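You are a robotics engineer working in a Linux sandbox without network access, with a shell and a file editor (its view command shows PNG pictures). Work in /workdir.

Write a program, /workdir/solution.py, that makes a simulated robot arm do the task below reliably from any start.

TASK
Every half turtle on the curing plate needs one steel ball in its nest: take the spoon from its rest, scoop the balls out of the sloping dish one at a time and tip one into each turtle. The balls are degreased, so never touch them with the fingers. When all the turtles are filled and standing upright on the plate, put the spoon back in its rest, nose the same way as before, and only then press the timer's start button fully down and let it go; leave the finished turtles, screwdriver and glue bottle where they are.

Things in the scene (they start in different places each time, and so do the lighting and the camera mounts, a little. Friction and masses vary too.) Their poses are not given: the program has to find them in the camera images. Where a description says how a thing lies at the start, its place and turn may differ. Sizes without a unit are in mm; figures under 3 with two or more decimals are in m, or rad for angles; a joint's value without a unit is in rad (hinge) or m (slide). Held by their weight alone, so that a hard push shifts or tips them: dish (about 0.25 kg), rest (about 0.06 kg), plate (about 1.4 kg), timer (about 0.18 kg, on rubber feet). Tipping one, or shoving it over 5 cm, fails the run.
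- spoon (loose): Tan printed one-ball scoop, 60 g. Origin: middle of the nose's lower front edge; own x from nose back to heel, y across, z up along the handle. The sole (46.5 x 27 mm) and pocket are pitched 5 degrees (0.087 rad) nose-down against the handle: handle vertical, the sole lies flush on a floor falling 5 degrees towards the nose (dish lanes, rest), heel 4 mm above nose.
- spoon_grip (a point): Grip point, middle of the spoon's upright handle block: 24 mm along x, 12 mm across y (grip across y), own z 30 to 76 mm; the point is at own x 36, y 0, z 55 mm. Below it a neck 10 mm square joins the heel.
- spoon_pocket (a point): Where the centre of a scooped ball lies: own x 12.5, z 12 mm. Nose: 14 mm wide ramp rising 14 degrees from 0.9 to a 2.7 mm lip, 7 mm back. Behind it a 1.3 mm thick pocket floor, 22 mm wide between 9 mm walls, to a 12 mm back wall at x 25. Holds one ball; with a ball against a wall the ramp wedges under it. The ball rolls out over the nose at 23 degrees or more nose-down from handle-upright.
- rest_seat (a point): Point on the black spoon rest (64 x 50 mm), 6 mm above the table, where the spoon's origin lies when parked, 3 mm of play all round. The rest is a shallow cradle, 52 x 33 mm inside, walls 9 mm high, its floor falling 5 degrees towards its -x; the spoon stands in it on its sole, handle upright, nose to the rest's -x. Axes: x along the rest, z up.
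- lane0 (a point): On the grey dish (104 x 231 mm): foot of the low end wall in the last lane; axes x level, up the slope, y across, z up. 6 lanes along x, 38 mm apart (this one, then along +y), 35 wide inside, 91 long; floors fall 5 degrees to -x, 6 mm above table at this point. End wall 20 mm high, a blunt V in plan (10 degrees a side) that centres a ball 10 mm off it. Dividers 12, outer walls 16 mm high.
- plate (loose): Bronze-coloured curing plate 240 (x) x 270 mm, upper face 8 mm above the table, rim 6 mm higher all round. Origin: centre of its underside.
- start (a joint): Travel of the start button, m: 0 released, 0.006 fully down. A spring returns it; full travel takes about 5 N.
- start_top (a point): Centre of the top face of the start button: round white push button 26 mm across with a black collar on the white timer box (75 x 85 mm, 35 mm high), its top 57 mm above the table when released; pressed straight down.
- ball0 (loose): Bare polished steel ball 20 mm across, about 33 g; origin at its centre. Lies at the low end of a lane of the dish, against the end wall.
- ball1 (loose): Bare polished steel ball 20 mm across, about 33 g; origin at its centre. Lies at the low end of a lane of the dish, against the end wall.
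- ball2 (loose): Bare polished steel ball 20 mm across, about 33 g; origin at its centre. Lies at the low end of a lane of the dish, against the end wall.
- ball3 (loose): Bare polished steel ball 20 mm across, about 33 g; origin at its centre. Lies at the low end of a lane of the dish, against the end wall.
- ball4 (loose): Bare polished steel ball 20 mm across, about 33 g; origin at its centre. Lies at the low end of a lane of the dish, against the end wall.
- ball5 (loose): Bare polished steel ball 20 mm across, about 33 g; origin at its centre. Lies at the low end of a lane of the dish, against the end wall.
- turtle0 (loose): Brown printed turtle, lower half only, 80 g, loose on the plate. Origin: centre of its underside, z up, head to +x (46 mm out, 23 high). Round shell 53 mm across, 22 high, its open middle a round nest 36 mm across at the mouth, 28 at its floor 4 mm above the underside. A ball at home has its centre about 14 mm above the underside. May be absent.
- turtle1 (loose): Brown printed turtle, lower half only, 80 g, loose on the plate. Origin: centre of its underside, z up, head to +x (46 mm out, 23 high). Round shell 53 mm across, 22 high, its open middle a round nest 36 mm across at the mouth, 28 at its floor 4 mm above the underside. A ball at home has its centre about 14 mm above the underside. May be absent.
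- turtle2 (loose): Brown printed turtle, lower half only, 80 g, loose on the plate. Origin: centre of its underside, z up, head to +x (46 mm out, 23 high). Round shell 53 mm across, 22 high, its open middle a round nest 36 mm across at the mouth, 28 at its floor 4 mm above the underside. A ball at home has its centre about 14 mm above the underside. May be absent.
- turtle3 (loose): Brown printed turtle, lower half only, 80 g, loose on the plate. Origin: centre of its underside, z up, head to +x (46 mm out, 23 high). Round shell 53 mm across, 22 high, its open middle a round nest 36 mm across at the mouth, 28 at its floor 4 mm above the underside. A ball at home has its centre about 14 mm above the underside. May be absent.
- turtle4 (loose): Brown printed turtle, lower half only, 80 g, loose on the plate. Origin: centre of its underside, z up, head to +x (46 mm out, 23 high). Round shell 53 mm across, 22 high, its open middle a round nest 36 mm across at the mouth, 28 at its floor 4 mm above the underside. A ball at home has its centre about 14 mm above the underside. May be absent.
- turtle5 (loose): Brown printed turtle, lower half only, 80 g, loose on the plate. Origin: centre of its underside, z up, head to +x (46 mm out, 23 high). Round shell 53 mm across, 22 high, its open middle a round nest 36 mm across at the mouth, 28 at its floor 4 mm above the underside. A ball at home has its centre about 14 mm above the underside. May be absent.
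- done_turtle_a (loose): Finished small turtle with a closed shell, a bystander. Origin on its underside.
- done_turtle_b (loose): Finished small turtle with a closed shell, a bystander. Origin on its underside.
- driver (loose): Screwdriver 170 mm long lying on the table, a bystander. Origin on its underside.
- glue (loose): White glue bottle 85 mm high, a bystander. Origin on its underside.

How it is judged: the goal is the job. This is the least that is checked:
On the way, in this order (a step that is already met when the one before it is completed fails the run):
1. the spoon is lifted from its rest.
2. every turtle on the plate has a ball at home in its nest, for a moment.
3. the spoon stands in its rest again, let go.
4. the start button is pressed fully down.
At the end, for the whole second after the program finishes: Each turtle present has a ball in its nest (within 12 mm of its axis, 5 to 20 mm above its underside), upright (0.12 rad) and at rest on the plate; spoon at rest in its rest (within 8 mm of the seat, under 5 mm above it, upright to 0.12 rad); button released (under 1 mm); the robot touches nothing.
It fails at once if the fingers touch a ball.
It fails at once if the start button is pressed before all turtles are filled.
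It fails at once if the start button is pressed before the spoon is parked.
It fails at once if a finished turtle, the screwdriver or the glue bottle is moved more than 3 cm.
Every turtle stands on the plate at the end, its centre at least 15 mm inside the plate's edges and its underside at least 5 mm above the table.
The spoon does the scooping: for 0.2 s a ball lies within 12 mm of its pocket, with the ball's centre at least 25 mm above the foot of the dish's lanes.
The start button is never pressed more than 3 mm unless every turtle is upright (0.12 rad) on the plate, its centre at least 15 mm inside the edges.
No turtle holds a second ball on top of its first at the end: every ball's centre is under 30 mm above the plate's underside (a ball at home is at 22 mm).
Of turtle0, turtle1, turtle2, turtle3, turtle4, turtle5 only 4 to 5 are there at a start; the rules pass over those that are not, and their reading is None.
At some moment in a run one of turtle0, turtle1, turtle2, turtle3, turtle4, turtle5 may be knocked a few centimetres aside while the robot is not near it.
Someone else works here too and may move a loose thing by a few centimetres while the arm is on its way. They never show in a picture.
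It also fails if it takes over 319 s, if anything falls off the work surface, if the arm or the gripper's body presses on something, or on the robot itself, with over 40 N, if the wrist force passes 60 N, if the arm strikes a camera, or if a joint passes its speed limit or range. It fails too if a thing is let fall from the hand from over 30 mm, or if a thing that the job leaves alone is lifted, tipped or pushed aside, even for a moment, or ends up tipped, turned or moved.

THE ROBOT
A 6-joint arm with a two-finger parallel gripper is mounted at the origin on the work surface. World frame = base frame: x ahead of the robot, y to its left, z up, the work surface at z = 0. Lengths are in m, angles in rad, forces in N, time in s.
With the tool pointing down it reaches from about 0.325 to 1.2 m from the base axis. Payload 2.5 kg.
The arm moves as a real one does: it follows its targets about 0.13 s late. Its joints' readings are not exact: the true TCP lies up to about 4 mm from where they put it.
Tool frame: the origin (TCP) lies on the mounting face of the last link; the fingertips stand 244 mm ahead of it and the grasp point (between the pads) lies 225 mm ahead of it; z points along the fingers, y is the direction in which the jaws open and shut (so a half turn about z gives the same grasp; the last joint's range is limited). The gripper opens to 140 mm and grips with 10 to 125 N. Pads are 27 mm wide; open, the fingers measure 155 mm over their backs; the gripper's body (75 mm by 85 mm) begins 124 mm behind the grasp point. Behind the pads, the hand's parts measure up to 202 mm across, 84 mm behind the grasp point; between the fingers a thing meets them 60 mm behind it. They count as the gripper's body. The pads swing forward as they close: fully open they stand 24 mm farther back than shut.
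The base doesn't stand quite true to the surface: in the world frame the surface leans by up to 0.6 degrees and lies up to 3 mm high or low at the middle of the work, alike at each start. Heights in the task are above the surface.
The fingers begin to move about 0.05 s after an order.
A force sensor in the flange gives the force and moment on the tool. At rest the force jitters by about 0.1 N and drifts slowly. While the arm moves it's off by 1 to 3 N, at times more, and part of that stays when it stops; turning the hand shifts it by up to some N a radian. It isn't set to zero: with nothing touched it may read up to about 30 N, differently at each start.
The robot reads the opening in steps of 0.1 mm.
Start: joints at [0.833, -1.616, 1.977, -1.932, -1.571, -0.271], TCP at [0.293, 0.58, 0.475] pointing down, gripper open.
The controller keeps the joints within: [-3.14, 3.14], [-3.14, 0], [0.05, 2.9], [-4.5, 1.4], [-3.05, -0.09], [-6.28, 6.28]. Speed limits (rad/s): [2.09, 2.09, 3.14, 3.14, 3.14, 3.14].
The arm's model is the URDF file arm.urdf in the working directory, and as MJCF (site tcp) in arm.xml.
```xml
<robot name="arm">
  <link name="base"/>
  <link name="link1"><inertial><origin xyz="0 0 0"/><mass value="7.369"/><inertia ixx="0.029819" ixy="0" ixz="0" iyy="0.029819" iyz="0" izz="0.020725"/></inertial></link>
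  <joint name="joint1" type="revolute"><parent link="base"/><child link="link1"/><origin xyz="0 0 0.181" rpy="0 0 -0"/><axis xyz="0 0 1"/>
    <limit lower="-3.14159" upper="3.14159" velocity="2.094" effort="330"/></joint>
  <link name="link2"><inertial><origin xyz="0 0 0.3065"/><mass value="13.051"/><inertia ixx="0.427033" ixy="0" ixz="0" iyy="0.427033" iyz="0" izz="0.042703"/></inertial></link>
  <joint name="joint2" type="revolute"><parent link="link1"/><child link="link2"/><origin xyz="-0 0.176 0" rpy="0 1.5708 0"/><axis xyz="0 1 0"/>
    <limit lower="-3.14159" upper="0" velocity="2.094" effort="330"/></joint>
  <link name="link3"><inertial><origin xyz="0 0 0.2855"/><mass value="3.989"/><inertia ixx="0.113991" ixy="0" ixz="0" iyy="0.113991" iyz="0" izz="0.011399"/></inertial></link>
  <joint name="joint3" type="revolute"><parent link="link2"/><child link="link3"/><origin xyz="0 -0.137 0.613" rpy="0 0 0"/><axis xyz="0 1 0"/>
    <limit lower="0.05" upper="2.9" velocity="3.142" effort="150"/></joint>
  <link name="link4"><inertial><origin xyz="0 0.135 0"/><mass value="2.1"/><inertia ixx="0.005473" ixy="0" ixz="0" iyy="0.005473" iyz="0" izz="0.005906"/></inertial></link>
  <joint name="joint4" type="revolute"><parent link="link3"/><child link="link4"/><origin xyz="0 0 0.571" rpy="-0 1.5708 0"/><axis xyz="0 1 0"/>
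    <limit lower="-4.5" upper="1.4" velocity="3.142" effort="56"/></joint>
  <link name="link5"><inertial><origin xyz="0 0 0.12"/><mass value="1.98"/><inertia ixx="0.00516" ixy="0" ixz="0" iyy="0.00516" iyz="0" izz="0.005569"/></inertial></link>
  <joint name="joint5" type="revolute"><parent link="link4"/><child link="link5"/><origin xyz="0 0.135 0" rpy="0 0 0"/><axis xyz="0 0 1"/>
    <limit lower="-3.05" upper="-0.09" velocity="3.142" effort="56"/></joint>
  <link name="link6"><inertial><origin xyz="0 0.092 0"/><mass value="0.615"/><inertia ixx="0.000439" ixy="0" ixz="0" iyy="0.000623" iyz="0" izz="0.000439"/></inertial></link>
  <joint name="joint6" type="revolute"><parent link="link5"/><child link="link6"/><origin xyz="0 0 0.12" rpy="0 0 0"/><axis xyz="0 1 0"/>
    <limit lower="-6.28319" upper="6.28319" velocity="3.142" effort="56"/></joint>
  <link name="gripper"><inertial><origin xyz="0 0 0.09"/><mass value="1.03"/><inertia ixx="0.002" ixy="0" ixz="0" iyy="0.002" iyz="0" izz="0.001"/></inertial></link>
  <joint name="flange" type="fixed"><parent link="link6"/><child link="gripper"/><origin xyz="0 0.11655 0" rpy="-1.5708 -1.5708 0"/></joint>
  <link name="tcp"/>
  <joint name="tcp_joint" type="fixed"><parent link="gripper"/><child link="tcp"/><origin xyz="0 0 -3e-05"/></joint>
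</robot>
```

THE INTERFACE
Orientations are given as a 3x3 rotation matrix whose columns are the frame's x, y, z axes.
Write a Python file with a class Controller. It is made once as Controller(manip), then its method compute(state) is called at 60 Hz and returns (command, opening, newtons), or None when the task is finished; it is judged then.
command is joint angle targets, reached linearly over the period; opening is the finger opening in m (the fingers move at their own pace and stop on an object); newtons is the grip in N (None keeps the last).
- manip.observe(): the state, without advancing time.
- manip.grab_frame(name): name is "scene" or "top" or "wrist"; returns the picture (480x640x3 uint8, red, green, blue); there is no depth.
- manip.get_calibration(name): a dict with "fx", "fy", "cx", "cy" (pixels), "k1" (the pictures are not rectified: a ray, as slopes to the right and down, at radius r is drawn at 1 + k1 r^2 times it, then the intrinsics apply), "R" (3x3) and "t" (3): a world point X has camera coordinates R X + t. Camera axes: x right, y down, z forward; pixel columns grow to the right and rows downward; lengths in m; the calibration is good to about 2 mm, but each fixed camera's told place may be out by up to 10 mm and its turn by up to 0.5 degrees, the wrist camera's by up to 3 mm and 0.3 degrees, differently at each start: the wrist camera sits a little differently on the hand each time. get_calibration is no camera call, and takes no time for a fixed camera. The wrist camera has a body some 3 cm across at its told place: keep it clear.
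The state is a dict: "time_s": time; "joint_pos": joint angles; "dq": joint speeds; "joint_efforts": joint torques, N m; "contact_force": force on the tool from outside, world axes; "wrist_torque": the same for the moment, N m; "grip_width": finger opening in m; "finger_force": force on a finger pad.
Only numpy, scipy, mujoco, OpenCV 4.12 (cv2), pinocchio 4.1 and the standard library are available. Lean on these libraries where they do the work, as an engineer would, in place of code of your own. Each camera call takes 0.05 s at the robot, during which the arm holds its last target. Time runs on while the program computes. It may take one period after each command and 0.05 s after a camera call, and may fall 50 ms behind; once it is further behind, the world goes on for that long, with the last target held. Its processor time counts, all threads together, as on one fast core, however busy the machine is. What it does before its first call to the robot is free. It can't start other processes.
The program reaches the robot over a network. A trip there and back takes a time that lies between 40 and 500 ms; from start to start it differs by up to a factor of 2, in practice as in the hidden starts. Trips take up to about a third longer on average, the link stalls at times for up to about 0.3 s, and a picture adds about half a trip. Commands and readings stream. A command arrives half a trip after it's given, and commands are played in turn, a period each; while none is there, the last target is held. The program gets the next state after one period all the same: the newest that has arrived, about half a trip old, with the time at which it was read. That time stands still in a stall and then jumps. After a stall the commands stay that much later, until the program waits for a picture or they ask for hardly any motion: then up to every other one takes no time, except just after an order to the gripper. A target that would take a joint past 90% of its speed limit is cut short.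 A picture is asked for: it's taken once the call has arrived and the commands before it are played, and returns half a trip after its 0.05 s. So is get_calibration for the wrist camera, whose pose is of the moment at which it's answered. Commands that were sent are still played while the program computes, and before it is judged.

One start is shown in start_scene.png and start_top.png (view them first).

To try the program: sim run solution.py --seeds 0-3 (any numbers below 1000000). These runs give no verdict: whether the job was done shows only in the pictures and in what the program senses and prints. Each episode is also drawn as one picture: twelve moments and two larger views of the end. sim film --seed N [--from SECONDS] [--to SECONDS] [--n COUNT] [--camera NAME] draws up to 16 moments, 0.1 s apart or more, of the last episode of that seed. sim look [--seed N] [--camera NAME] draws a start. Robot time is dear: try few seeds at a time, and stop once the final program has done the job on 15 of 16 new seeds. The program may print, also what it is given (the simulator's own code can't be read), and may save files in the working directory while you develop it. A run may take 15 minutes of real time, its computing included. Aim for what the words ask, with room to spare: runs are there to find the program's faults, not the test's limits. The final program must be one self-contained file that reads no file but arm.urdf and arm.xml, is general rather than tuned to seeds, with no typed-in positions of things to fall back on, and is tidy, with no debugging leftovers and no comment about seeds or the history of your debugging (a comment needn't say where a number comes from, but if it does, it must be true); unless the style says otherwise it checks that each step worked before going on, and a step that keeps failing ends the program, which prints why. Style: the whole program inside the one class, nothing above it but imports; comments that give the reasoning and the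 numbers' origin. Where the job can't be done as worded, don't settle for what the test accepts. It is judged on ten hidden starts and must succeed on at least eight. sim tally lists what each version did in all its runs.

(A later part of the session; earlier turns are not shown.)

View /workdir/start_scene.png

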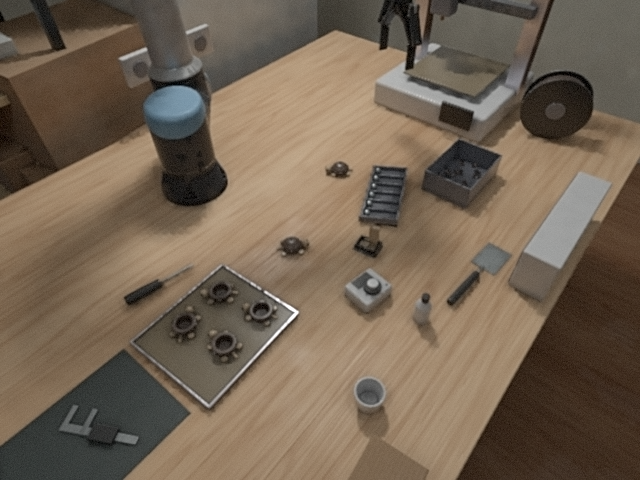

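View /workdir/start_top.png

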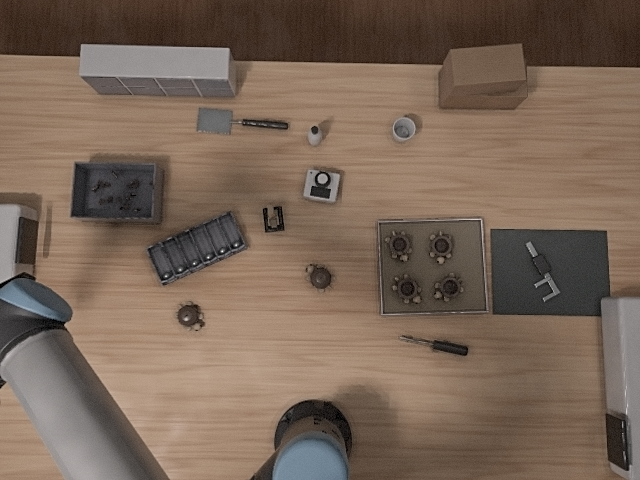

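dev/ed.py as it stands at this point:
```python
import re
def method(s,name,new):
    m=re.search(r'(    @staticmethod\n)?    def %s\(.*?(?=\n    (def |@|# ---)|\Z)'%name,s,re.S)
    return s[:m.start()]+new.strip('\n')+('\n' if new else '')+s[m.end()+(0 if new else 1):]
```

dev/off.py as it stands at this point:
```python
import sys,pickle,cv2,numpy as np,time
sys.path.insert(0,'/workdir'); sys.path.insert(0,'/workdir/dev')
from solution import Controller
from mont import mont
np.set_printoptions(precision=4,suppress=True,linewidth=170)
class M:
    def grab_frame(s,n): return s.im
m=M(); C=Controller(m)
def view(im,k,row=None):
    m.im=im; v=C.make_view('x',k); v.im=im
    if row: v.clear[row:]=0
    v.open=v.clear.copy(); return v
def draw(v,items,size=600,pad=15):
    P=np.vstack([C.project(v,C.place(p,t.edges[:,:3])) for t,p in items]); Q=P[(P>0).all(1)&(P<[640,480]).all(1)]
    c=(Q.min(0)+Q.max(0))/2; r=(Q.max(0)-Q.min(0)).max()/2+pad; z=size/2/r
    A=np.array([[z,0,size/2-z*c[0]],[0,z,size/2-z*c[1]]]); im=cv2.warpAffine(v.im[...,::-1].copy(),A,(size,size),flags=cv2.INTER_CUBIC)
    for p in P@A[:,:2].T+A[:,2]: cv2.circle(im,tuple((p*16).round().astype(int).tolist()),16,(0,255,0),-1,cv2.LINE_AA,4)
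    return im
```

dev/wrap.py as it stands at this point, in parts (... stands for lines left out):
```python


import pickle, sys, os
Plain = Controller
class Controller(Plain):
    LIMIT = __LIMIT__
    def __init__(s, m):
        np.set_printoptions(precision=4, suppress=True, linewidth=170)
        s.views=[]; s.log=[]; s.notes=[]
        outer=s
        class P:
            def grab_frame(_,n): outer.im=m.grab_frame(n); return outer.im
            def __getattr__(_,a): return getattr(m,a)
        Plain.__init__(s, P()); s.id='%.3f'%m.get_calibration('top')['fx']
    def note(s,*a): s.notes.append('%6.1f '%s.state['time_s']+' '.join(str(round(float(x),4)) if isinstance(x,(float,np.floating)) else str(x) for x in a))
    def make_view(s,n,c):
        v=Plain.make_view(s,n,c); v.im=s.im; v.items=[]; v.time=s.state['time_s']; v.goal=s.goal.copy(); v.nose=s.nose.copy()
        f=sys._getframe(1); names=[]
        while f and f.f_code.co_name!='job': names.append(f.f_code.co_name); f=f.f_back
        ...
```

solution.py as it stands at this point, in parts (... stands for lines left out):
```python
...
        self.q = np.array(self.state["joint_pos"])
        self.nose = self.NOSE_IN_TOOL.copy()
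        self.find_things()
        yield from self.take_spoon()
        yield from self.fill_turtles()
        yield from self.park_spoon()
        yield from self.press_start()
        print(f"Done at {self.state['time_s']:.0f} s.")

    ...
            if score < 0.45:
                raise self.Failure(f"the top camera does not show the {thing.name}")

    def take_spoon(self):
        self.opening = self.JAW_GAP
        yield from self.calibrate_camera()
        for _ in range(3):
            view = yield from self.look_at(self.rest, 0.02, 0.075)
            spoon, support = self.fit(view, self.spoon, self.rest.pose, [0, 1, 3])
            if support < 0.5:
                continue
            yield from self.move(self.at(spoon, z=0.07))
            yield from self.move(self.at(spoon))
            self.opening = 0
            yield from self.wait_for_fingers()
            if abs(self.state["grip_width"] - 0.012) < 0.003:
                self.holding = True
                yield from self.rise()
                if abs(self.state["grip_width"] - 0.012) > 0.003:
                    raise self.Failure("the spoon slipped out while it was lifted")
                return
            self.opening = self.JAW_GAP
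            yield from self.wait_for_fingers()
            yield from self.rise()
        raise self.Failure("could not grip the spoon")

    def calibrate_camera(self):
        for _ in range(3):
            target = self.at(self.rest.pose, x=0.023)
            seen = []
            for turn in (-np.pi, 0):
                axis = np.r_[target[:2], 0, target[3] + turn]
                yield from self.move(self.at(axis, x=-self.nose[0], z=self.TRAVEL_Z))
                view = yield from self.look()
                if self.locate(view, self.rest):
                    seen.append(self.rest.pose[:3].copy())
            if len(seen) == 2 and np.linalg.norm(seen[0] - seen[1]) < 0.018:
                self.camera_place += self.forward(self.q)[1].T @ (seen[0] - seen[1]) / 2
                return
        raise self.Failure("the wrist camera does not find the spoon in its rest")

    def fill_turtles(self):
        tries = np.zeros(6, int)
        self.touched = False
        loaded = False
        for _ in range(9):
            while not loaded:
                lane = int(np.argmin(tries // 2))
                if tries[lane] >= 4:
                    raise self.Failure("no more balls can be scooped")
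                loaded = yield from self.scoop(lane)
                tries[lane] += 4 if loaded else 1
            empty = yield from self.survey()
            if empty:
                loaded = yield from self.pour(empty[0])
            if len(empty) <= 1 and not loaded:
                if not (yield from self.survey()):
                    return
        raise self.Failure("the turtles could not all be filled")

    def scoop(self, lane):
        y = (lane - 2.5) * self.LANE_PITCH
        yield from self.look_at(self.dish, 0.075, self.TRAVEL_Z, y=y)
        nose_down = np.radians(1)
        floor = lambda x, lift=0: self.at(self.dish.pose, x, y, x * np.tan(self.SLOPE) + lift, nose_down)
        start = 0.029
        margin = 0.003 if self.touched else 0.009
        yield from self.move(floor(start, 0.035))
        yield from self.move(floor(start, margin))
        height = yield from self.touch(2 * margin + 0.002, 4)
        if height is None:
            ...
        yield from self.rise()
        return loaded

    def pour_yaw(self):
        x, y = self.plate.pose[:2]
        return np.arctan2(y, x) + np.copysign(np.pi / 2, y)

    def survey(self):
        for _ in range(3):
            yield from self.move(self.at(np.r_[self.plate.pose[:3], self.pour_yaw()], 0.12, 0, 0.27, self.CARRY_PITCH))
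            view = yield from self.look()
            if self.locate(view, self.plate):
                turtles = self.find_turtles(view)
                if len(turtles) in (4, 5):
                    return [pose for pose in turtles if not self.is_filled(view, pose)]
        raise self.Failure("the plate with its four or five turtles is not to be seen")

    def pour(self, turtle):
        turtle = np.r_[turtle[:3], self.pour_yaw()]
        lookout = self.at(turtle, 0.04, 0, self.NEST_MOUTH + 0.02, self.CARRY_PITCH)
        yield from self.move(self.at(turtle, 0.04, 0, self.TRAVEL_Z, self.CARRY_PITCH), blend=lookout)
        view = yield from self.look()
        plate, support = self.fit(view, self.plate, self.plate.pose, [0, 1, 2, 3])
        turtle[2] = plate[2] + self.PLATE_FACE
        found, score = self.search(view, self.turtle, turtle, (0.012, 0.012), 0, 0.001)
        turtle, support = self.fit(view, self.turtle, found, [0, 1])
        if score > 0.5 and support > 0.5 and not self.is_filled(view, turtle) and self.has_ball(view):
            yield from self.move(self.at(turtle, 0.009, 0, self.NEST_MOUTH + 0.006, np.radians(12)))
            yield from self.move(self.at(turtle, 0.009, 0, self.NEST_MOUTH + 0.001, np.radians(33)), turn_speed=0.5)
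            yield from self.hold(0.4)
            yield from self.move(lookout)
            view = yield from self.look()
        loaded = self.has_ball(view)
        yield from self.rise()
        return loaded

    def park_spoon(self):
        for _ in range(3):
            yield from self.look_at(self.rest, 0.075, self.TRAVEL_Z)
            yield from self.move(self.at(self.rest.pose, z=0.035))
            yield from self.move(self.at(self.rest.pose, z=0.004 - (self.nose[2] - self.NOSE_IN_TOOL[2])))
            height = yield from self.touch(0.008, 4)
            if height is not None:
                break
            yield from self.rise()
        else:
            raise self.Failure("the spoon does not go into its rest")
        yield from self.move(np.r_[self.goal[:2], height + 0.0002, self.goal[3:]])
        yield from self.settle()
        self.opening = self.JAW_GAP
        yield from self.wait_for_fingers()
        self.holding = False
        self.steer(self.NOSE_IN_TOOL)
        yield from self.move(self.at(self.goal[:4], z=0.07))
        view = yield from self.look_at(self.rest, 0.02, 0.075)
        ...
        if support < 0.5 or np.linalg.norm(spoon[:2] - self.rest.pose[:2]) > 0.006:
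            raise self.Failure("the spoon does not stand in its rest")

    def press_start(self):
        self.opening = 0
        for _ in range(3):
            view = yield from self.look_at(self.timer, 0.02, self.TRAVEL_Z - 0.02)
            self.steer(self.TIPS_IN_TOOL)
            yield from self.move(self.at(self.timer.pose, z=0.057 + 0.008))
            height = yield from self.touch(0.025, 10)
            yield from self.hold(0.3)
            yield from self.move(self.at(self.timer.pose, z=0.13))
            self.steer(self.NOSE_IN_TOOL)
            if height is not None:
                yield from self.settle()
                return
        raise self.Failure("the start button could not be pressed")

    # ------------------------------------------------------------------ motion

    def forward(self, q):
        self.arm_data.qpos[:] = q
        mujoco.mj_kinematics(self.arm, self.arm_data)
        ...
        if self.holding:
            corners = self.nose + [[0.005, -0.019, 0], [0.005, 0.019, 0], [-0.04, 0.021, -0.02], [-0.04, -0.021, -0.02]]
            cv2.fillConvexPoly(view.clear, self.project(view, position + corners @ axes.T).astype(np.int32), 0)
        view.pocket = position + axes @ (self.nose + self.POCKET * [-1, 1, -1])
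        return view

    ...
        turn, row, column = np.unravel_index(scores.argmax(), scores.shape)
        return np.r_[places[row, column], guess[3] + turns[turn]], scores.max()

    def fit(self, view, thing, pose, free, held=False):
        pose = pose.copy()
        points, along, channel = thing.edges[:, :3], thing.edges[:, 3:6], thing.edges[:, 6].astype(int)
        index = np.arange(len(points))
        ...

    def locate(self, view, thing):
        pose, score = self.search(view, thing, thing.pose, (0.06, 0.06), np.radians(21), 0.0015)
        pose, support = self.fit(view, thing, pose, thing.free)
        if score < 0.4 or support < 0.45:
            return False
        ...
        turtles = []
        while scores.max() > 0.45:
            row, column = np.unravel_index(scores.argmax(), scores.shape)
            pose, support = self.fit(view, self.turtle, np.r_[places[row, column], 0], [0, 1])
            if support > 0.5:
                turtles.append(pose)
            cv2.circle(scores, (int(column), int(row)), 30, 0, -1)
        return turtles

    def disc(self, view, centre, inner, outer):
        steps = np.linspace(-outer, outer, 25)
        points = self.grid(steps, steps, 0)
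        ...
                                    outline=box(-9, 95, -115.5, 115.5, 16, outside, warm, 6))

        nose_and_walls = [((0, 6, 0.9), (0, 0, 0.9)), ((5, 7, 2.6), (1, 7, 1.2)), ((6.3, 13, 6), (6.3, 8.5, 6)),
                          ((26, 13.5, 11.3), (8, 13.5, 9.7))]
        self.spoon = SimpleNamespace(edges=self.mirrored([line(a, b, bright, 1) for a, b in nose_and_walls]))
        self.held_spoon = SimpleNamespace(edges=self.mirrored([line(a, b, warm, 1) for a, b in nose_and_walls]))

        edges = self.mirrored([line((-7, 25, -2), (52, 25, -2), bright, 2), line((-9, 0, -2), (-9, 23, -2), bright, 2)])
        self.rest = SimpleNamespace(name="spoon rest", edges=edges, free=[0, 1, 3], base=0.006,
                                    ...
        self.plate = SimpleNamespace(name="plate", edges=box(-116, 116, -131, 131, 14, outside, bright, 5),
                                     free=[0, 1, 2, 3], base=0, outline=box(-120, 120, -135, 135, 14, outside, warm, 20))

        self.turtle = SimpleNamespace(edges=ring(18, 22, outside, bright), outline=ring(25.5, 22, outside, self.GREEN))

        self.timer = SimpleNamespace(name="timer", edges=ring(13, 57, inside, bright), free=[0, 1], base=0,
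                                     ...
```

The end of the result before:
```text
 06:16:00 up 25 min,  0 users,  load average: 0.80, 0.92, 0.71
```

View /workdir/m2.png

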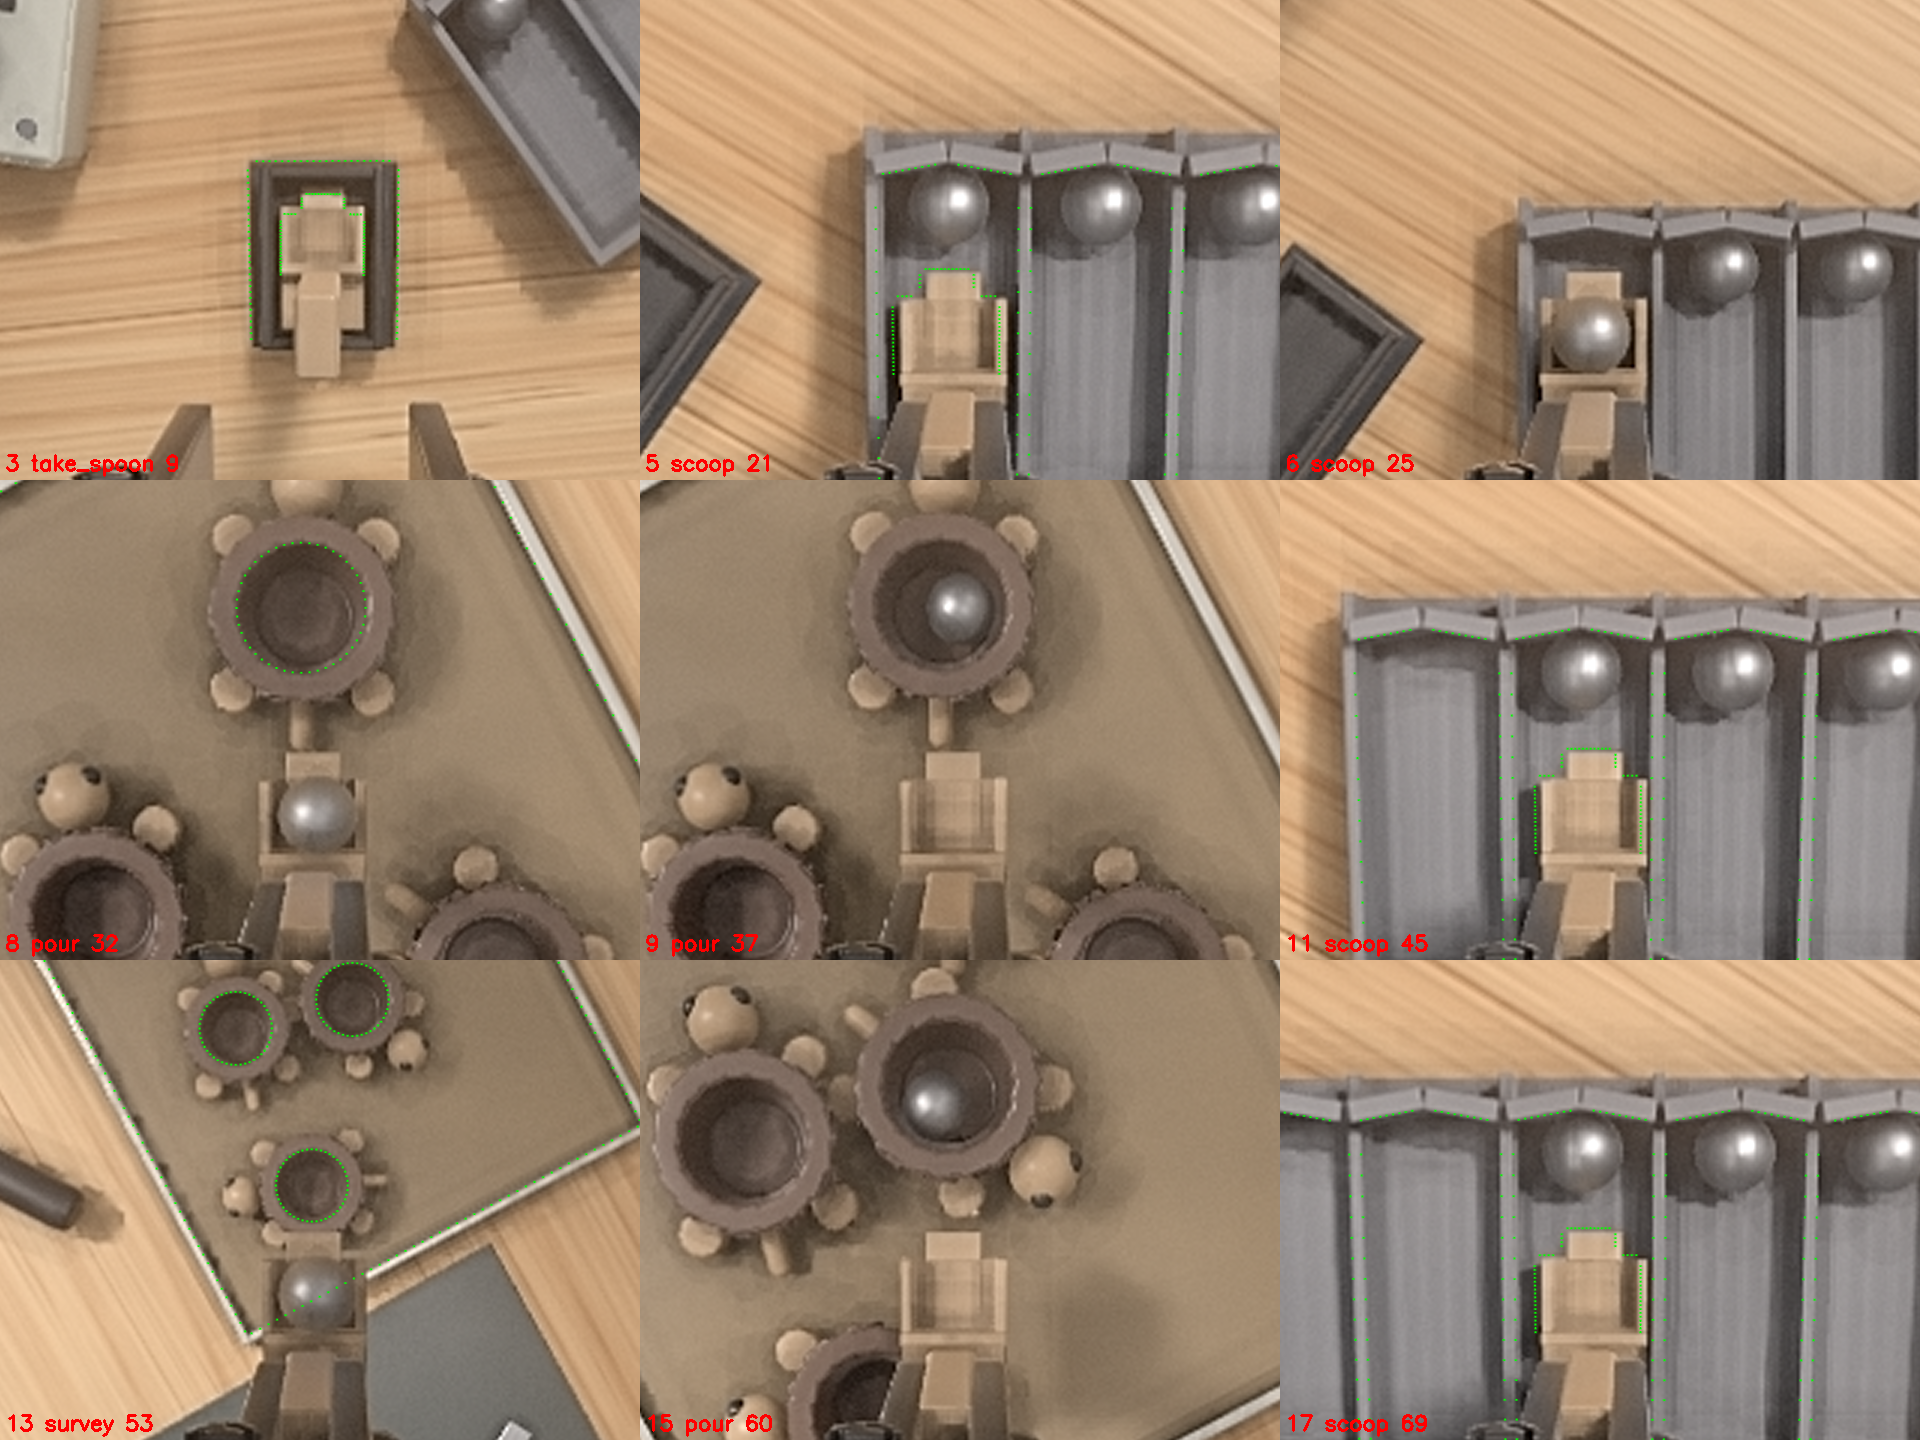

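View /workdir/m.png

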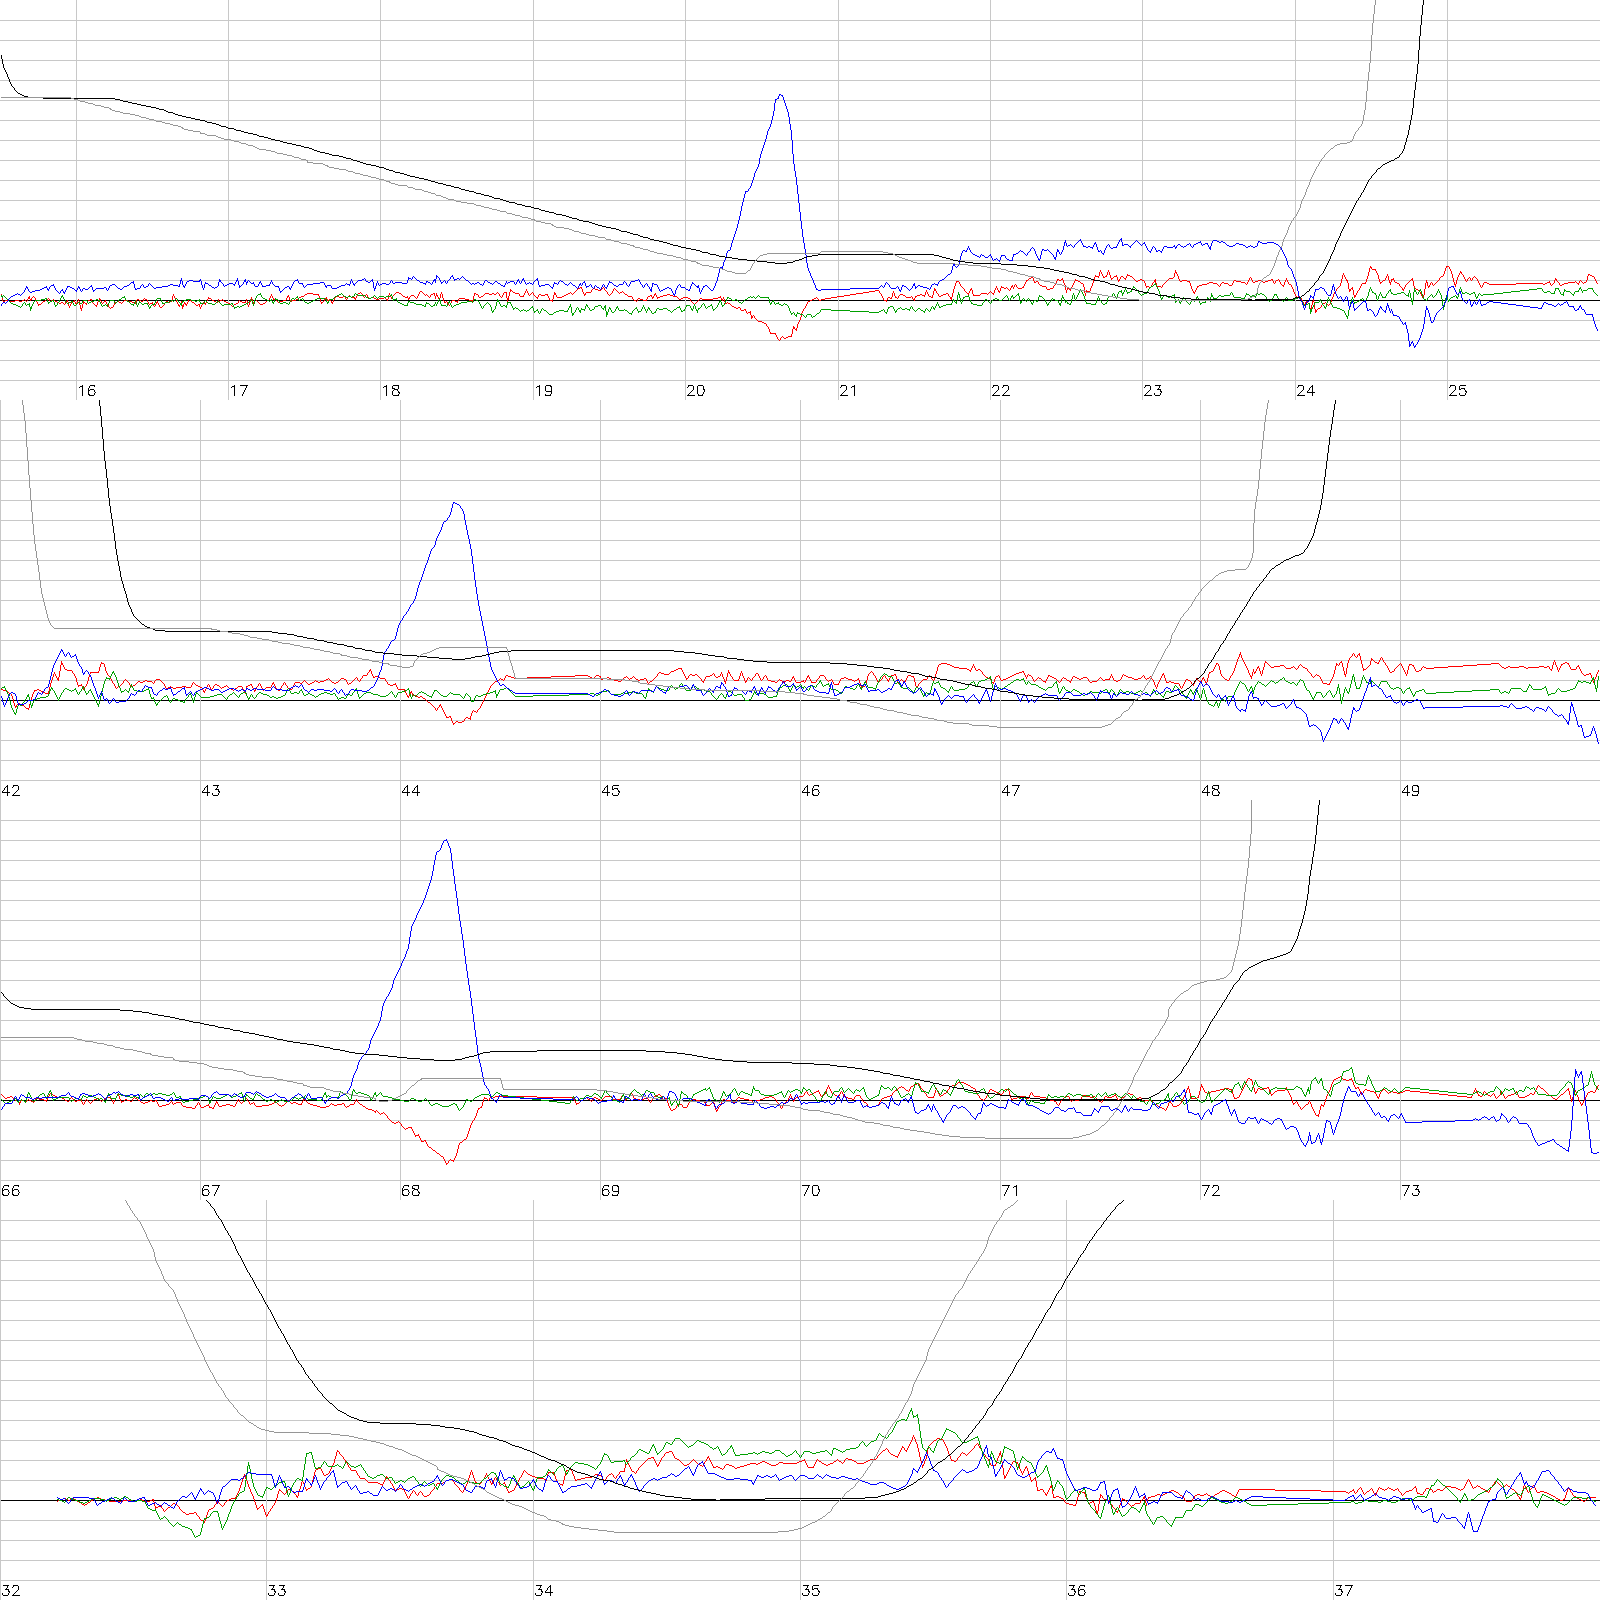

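```bash
cd /workdir; python - <<'E'
import sys; sys.path.insert(0,'dev')
from ed import method
s=open('solution.py').read()
s=method(s,'take_spoon','''
    def take_spoon(self):
        self.opening = self.JAW_GAP
        yield from self.calibrate_camera()
        for _ in range(3):
            view = yield from self.look_at(self.rest, 0.01, 0, 0.07)
            spoon, support = self.fit(view, self.spoon, self.rest.pose)
            if support < 0.5:
                continue
            yield from self.move(self.at(spoon, z=0.07), self.at(spoon))
            yield from self.set_fingers(0)
            if self.handle_is_gripped():
                self.holding = True
                self.seat_height = self.forward(self.q)[0][2]
                return
            yield from self.set_fingers(self.JAW_GAP)
        raise self.Failure("could not grip the spoon")

    def handle_is_gripped(self):
        return abs(self.state["grip_width"] - 0.012) < 0.003
''')
s=method(s,'calibrate_camera','''
    def calibrate_camera(self):
        for _ in range(3):
            axis = self.at(self.rest.pose, 0.05)[:4]
            seen = []
            for turn in (-np.pi, 0):
                yield from self.travel(self.at(axis + [0, 0, 0, turn], -self.nose[0], 0, self.TRAVEL_Z))
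                if self.locate((yield from self.look()), self.rest):
                    seen.append(self.rest.pose[:3].copy())
            if len(seen) == 2 and np.linalg.norm(seen[0] - seen[1]) < 0.018:
                self.camera_place += self.forward(self.q)[1].T @ (seen[0] - seen[1]) / 2
                return
        raise self.Failure("the wrist camera does not find the spoon in its rest")
''')
s=method(s,'fill_turtles','''
    def fill_turtles(self):
        yield from self.look_at(self.dish, 0.06, -2.5 * self.LANE_PITCH, self.TRAVEL_Z)
        self.floor_height = None
        self.lanes_to_try = list(range(6))
        empty, loaded = None, False
        for _ in range(10):
            if not loaded:
                yield from self.fetch_ball()
            if not empty:
                empty = yield from self.survey()
            if not empty:
                raise self.Failure("a ball is in the spoon but no turtle is empty")
            filled, loaded = yield from self.pour(empty.pop())
            if not filled or not empty:
                empty = yield from self.survey()
                if not empty:
                    return
        raise self.Failure("the turtles could not all be filled")

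    def fetch_ball(self):
        while self.lanes_to_try:
            lane = self.lanes_to_try.pop(0)
            for overrun in (0, 0.001, 0.002):
                if (yield from self.scoop((lane - 2.5) * self.LANE_PITCH, overrun)):
                    return
        raise self.Failure("no lane is left from which a ball can be scooped")
''')
s=method(s,'scoop','''
    def scoop(self, y, overrun):
        def lane(x, lift, pitch=np.radians(1)):
            return self.at(self.dish.pose, x, y, x * np.tan(self.SLOPE) + lift, pitch)

        start = 0.027
        view = yield from self.look_at(self.dish, start, y, 0.035)
        self.measure_spoon(view)
        if self.floor_height is None:
            lift, depth = 0.009, 0.02
        else:
            lift, depth = self.floor_height + 0.002 - self.nose[2] - lane(start, 0)[2], 0.008
        yield from self.move(lane(start, 0.03), lane(start, lift))
        height = yield from self.touch(depth, 0.0025, 2)
        if height is None:
            raise self.Failure("the spoon does not meet the floor of the lane")
        self.floor_height = height + self.nose[2]
        self.steer(self.nose + [0, 0, height - lane(start, 0)[2]])
        self.measure_spoon(view)
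        yield from self.move(lane(start, 0.0003))
        yield from self.move(lane(0.0008 - overrun, 0.0003), speed=0.04)
        yield from self.hold(0.15)
        yield from self.move(lane(0.0018 - overrun, 0.009, self.CARRY_PITCH), lane(0.008, 0.035, self.CARRY_PITCH))
        return self.has_ball((yield from self.look()))

    def measure_spoon(self, view):
        position, axes = view.tool
        nose = position + axes @ self.nose
        spoon, support = self.fit(view, self.spoon, np.r_[nose, view.yaw], held=True)
        if support < 0.5 or not self.handle_is_gripped():
            raise self.Failure("the spoon is not where it was in the hand")
        self.steer(axes.T @ (spoon[:3] - position))
        self.bare_pocket = self.pocket_warmth(view)
''')
s=method(s,'pour_yaw','''
    def pour_yaw(self):
        x, y, _, yaw = self.plate.pose
        outwards = np.arctan2(y, x) + np.copysign(np.pi / 2, y)
        return yaw + np.pi / 2 * round((outwards - yaw) / (np.pi / 2))
''')
s=method(s,'survey','''
    def survey(self):
        for _ in range(3):
            yield from self.travel(self.at(np.r_[self.plate.pose[:3], self.pour_yaw()], 0.12, 0, 0.29))
            view = yield from self.look()
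            if self.locate(view, self.plate):
                turtles = self.find_turtles(view)
                if len(turtles) in (4, 5):
                    return [pose for pose in turtles if not self.is_filled(view, pose)]
        raise self.Failure("the plate with its four or five turtles is not to be seen")
''')
s=method(s,'pour','''
    def pour(self, turtle):
        turtle = np.r_[turtle[:3], self.pour_yaw()]
        lookout = self.at(turtle, 0.033, 0, self.TRAVEL_Z - self.PLATE_FACE)
        yield from self.travel(lookout)
        view = yield from self.look()
        if not self.has_ball(view):
            return False, False
        if not self.locate(view, self.plate):
            return False, True
        turtle[2] = self.plate.pose[2] + self.PLATE_FACE
        turtle = self.find_turtle(view, turtle)
        if turtle is None or self.is_filled(view, turtle):
            return False, True

        def over_nest(lift, degrees):
            return self.at(turtle, 0.009, 0, self.NEST_MOUTH + lift, np.radians(degrees))

        yield from self.move(over_nest(0.05, 3), over_nest(0.004, 14))
        yield from self.move(over_nest(0.001, 33), turn_speed=0.6)
        yield from self.hold(0.3)
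        yield from self.move(over_nest(0.05, 15), lookout)
        view = yield from self.look()
        turtle = self.find_turtle(view, turtle)
        return turtle is not None and self.is_filled(view, turtle), self.has_ball(view)
''')
s=method(s,'park_spoon','''
    def park_spoon(self):
        yield from self.look_at(self.rest, 0.06, 0, self.TRAVEL_Z)
        self.steer(np.r_[self.nose[:2], self.seat_height - self.rest.pose[2]])
        yield from self.look_at(self.rest, 0, 0, 0.025)
        yield from self.move(self.at(self.rest.pose, z=0.02), self.at(self.rest.pose, z=0.003))
        height = yield from self.touch(0.007, 0.0025, 2)
        if height is None:
            raise self.Failure("the spoon does not meet the floor of its rest")
        yield from self.move(np.r_[self.goal[:2], height + 0.0001, self.goal[3:]])
        yield from self.set_fingers(self.JAW_GAP)
        self.holding = False
        view = yield from self.look_at(self.rest, 0, 0, 0.07)
        spoon, support = self.fit(view, self.spoon, self.rest.pose)
        if support < 0.5 or np.linalg.norm(spoon[:2] - self.rest.pose[:2]) > 0.006:
            raise self.Failure("the spoon does not stand in its rest")
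''')
s=method(s,'press_start','''
    def press_start(self):
        self.opening = 0
        for _ in range(3):
            self.steer(self.NOSE_IN_TOOL)
            yield from self.look_at(self.timer, -0.015, 0, 0.06)
            self.steer(self.TIPS_IN_TOOL)
            top = self.at(self.timer.pose, z=0.057)
            yield from self.move(self.at(top, z=0.03), self.at(top, z=0.008))
            first = yield from self.touch(0.018, 0.005, 2)
            last = yield from self.touch(0.009, 0.0025, 9, self.force_zero)
            yield from self.hold(0.2)
            yield from self.move(self.at(top, z=0.06))
            if first is not None and last is not None and first - last > 0.003:
                yield from self.settle()
                return
        raise self.Failure("the start button could not be pressed")
''')
s=method(s,'move','''
    def move(self, *goals, speed=0.6, turn_speed=1.0):
        legs, last, end, last_seconds = [], self.goal, 0.0, 0.0
        for goal in goals:
            step = goal - last
            distance = np.linalg.norm(step[:3])
            wrist_turn = abs(step[3] - np.arctan2(goal[1], goal[0]) + np.arctan2(last[1], last[0]))
            seconds = max(1.875 * max(distance / speed, wrist_turn / 2.2, abs(step[4]) / turn_speed),
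                          np.sqrt(5.8 * (distance + 0.28 * abs(step[4])) / 1.5), 0.15)
            begin = end - 0.45 * min(seconds, last_seconds)
            legs.append((begin, seconds, step))
            last, end, last_seconds = goal, begin + seconds, seconds
        begins, durations, steps = map(np.array, zip(*legs))
        start = self.goal
        for tick in range(1, int(end * self.RATE) + 2):
            u = np.clip((tick / self.RATE - begins) / durations, 0, 1)
            self.goal = start + (u ** 3 * (10 - 15 * u + 6 * u * u)) @ steps
            self.q = self.inverse(self.goal, self.q)
            yield
''')
s=method(s,'rise','''
    def travel(self, goal):
        way = []
        if np.linalg.norm(goal[:2] - self.goal[:2]) > 0.07 or abs(goal[3] - self.goal[3]) > 0.7:
            way = [np.r_[end[:2], self.TRAVEL_Z, end[3:]] for end in (self.goal, goal) if end[2] < self.TRAVEL_Z - 0.008]
        yield from self.move(*way, goal)
''')
s=method(s,'wait_for_fingers','''
    def set_fingers(self, opening):
        yield from self.settle()
        self.opening = opening
        before = self.state["grip_width"]
        readings = []
        for _ in range(3 * self.RATE):
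            yield
            now, width = self.state["time_s"], self.state["grip_width"]
            readings.append((now, width))
            earlier = [w for t, w in readings if t < now - 0.2]
            if earlier and abs(width - earlier[-1]) < 0.0003 and abs(width - before) > 0.005:
                return
''')
s=method(s,'touch','''
    def touch(self, depth, speed, newtons, zero=None):
        if zero is None:
            yield from self.settle()
            samples = []
            for _ in range(6):
                samples.append(self.state["contact_force"][2])
                yield
            zero = self.force_zero = np.mean(samples)
        bottom = self.goal[2] - depth
        for _ in range(int((3 * depth / speed + 2) * self.RATE)):
            position, axes = self.forward(self.state["joint_pos"])
            height = (position + axes @ self.nose)[2]
            if self.state["contact_force"][2] - zero > newtons:
                return height
            if height < bottom + 0.0002:
                break
            if self.goal[2] > max(bottom, height - 0.5 * speed):
                self.goal = self.goal - [0, 0, speed / self.RATE, 0, 0]
                self.q = self.inverse(self.goal, self.q)
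            yield
        return None
''')
s=method(s,'look_at','''
    def look_at(self, thing, x, y, z):
        for _ in range(3):
            yield from self.travel(self.at(thing.pose, x, y, z))
            view = yield from self.look()
            before = thing.pose
            if self.locate(view, thing) and np.linalg.norm(thing.pose[:2] - before[:2]) < 0.025:
                return view
        raise self.Failure(f"the wrist camera does not find the {thing.name}")
''')
s=s.replace('''    def disc(self''','''    def find_turtle(self, view, guess):
        pose, score = self.search(view, self.turtle, guess, (0.012, 0.012), 0, 0.0015)
        pose, support = self.fit(view, self.turtle, pose)
        return pose if score > 0.5 and support > 0.4 else None

    def disc(self''')
s=s.replace("def fit(self, view, thing, pose, free, held=False):\n        pose = pose.copy()","def fit(self, view, thing, pose, held=False):\n        pose, free = pose.copy(), thing.free")
s=s.replace("pose, thing.free)","pose)").replace("np.r_[places[row, column], 0], [0, 1])","np.r_[places[row, column], 0])")
s=s.replace("        view.pocket =","        view.tool, view.yaw = (position, axes), self.goal[3]\n        view.pocket =")
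s=s.replace("""                          ((26, 13.5, 11.3), (8, 13.5, 9.7))]""","""                          ((26, 13.5, 11.3), (8, 13.5, 9.7)), ((26.5, 7, 14.3), (26.5, 13, 14.3))]""")
s=s.replace("for a, b in nose_and_walls]))\n        self.held_spoon = SimpleNamespace(edges=self.mirrored([line(a, b, warm, 1) for a, b in nose_and_walls]))","for a, b in nose_and_walls]), free=[0, 1, 3])")
s=s.replace("edges=ring(18, 22, outside, bright),","edges=ring(18, 22, outside, bright), free=[0, 1],")
open('solution.py','w').write(s)
w=open('dev/wrap.py').read()
w=w.replace("import pickle,","import time, pickle,").replace("'%6.1f '%s.state['time_s']","'%6.1f %4.0f '%(s.state['time_s'],time.time()-s.t0)").replace("s.views=[];","s.t0=time.time(); s.views=[];").replace("v.time=s.state","s.note('grabbed'); v.time=s.state").replace("        v=Plain.make_view","        s.note('grab'); v=Plain.make_view")
open('dev/wrap.py','w').write(w)
E
cat > dev/t2.py <<'E'
from off import *
V,L=pickle.load(open('d/505.999.pk','rb'))
def prep(v): v.features=cv2.GaussianBlur(C.features(v.im),(0,0),.7); v.clear=v.clear.astype('f4'); v.open=v.open.astype('f4'); return v
out=[]
for i in (3,5,11,17):
    v=prep(V[i]); p=[x for x in v.items if 'spoon' in x[0]][0][1]
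    for d in ([0,0,0,0],[.002,0,0,0],[-.002,.001,0,0]):
        q,su=C.fit(v,C.spoon,p+d,held=True); print(i,q-p,su)
    out.append(draw(v,[(C.spoon,q)]))
for i in (7,8,13,14):
    v=prep(V[i]); p=[x for x in v.items if 'turtle' in x[0]][0][1]
    for r in (17,17.5,18,18.5):
        C.turtle.edges=C.ring(r,22,-1,0); q,su=C.fit(v,C.turtle,p); print(i,r,q-p,su)
    C.turtle.edges=C.ring(18,22,-1,0)
    if i in(13,14): out.append(draw(v,[(C.turtle,p)]))
mont(out,'m.png')
E
python dev/t2.py
```

View /workdir/m.png

```text
3 [-0.0018  0.0002  0.      0.0032] 0.8421052631578947
3 [-0.0018  0.0001  0.      0.0048] 0.8421052631578947
3 [-0.0018  0.0001  0.      0.0039] 0.8421052631578947
5 [-0.0002  0.002   0.      0.008 ] 0.9838709677419355
5 [-0.0002  0.002   0.      0.0077] 0.9838709677419355
5 [-0.0002  0.002   0.      0.0082] 0.9838709677419355
11 [-0.      0.0019  0.     -0.006 ] 1.0
11 [-0.      0.0019  0.     -0.0054] 1.0
11 [-0.      0.0019  0.     -0.0059] 1.0
17 [-0.0001  0.0021  0.     -0.01  ] 1.0
17 [-0.0001  0.0021  0.     -0.0094] 1.0
17 [-0.0001  0.0021  0.     -0.01  ] 1.0
7 17 [0.0005 0.0005 0.     0.    ] 0.75
7 17.5 [0.0002 0.0002 0.     0.    ] 1.0
7 18 [0. 0. 0. 0.] 0.9791666666666666
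7 18.5 [-0.     -0.0001  0.      0.    ] 0.9375
8 17 [0.0015 0.0004 0.     0.    ] 0.625
8 17.5 [-0.0007  0.0006  0.      0.    ] 0.6458333333333334
8 18 [ 0.0001 -0.0001  0.      0.    ] 0.8125
8 18.5 [ 0.0001 -0.0005  0.      0.    ] 0.875
13 17 [ 0.0008 -0.0001  0.      0.    ] 0.7083333333333334
13 17.5 [ 0.0002 -0.0001  0.      0.    ] 0.9791666666666666
13 18 [ 0. -0.  0.  0.] 1.0
13 18.5 [-0.0001 -0.      0.      0.    ] 0.9583333333333334
14 17 [0.0015 0.0003 0.     0.    ] 0.5208333333333334
14 17.5 [0.001  0.0005 0.     0.    ] 0.5416666666666666
14 18 [-0.0004  0.      0.      0.    ] 0.625
14 18.5 [-0.0006 -0.0005  0.      0.    ] 0.8958333333333334
```

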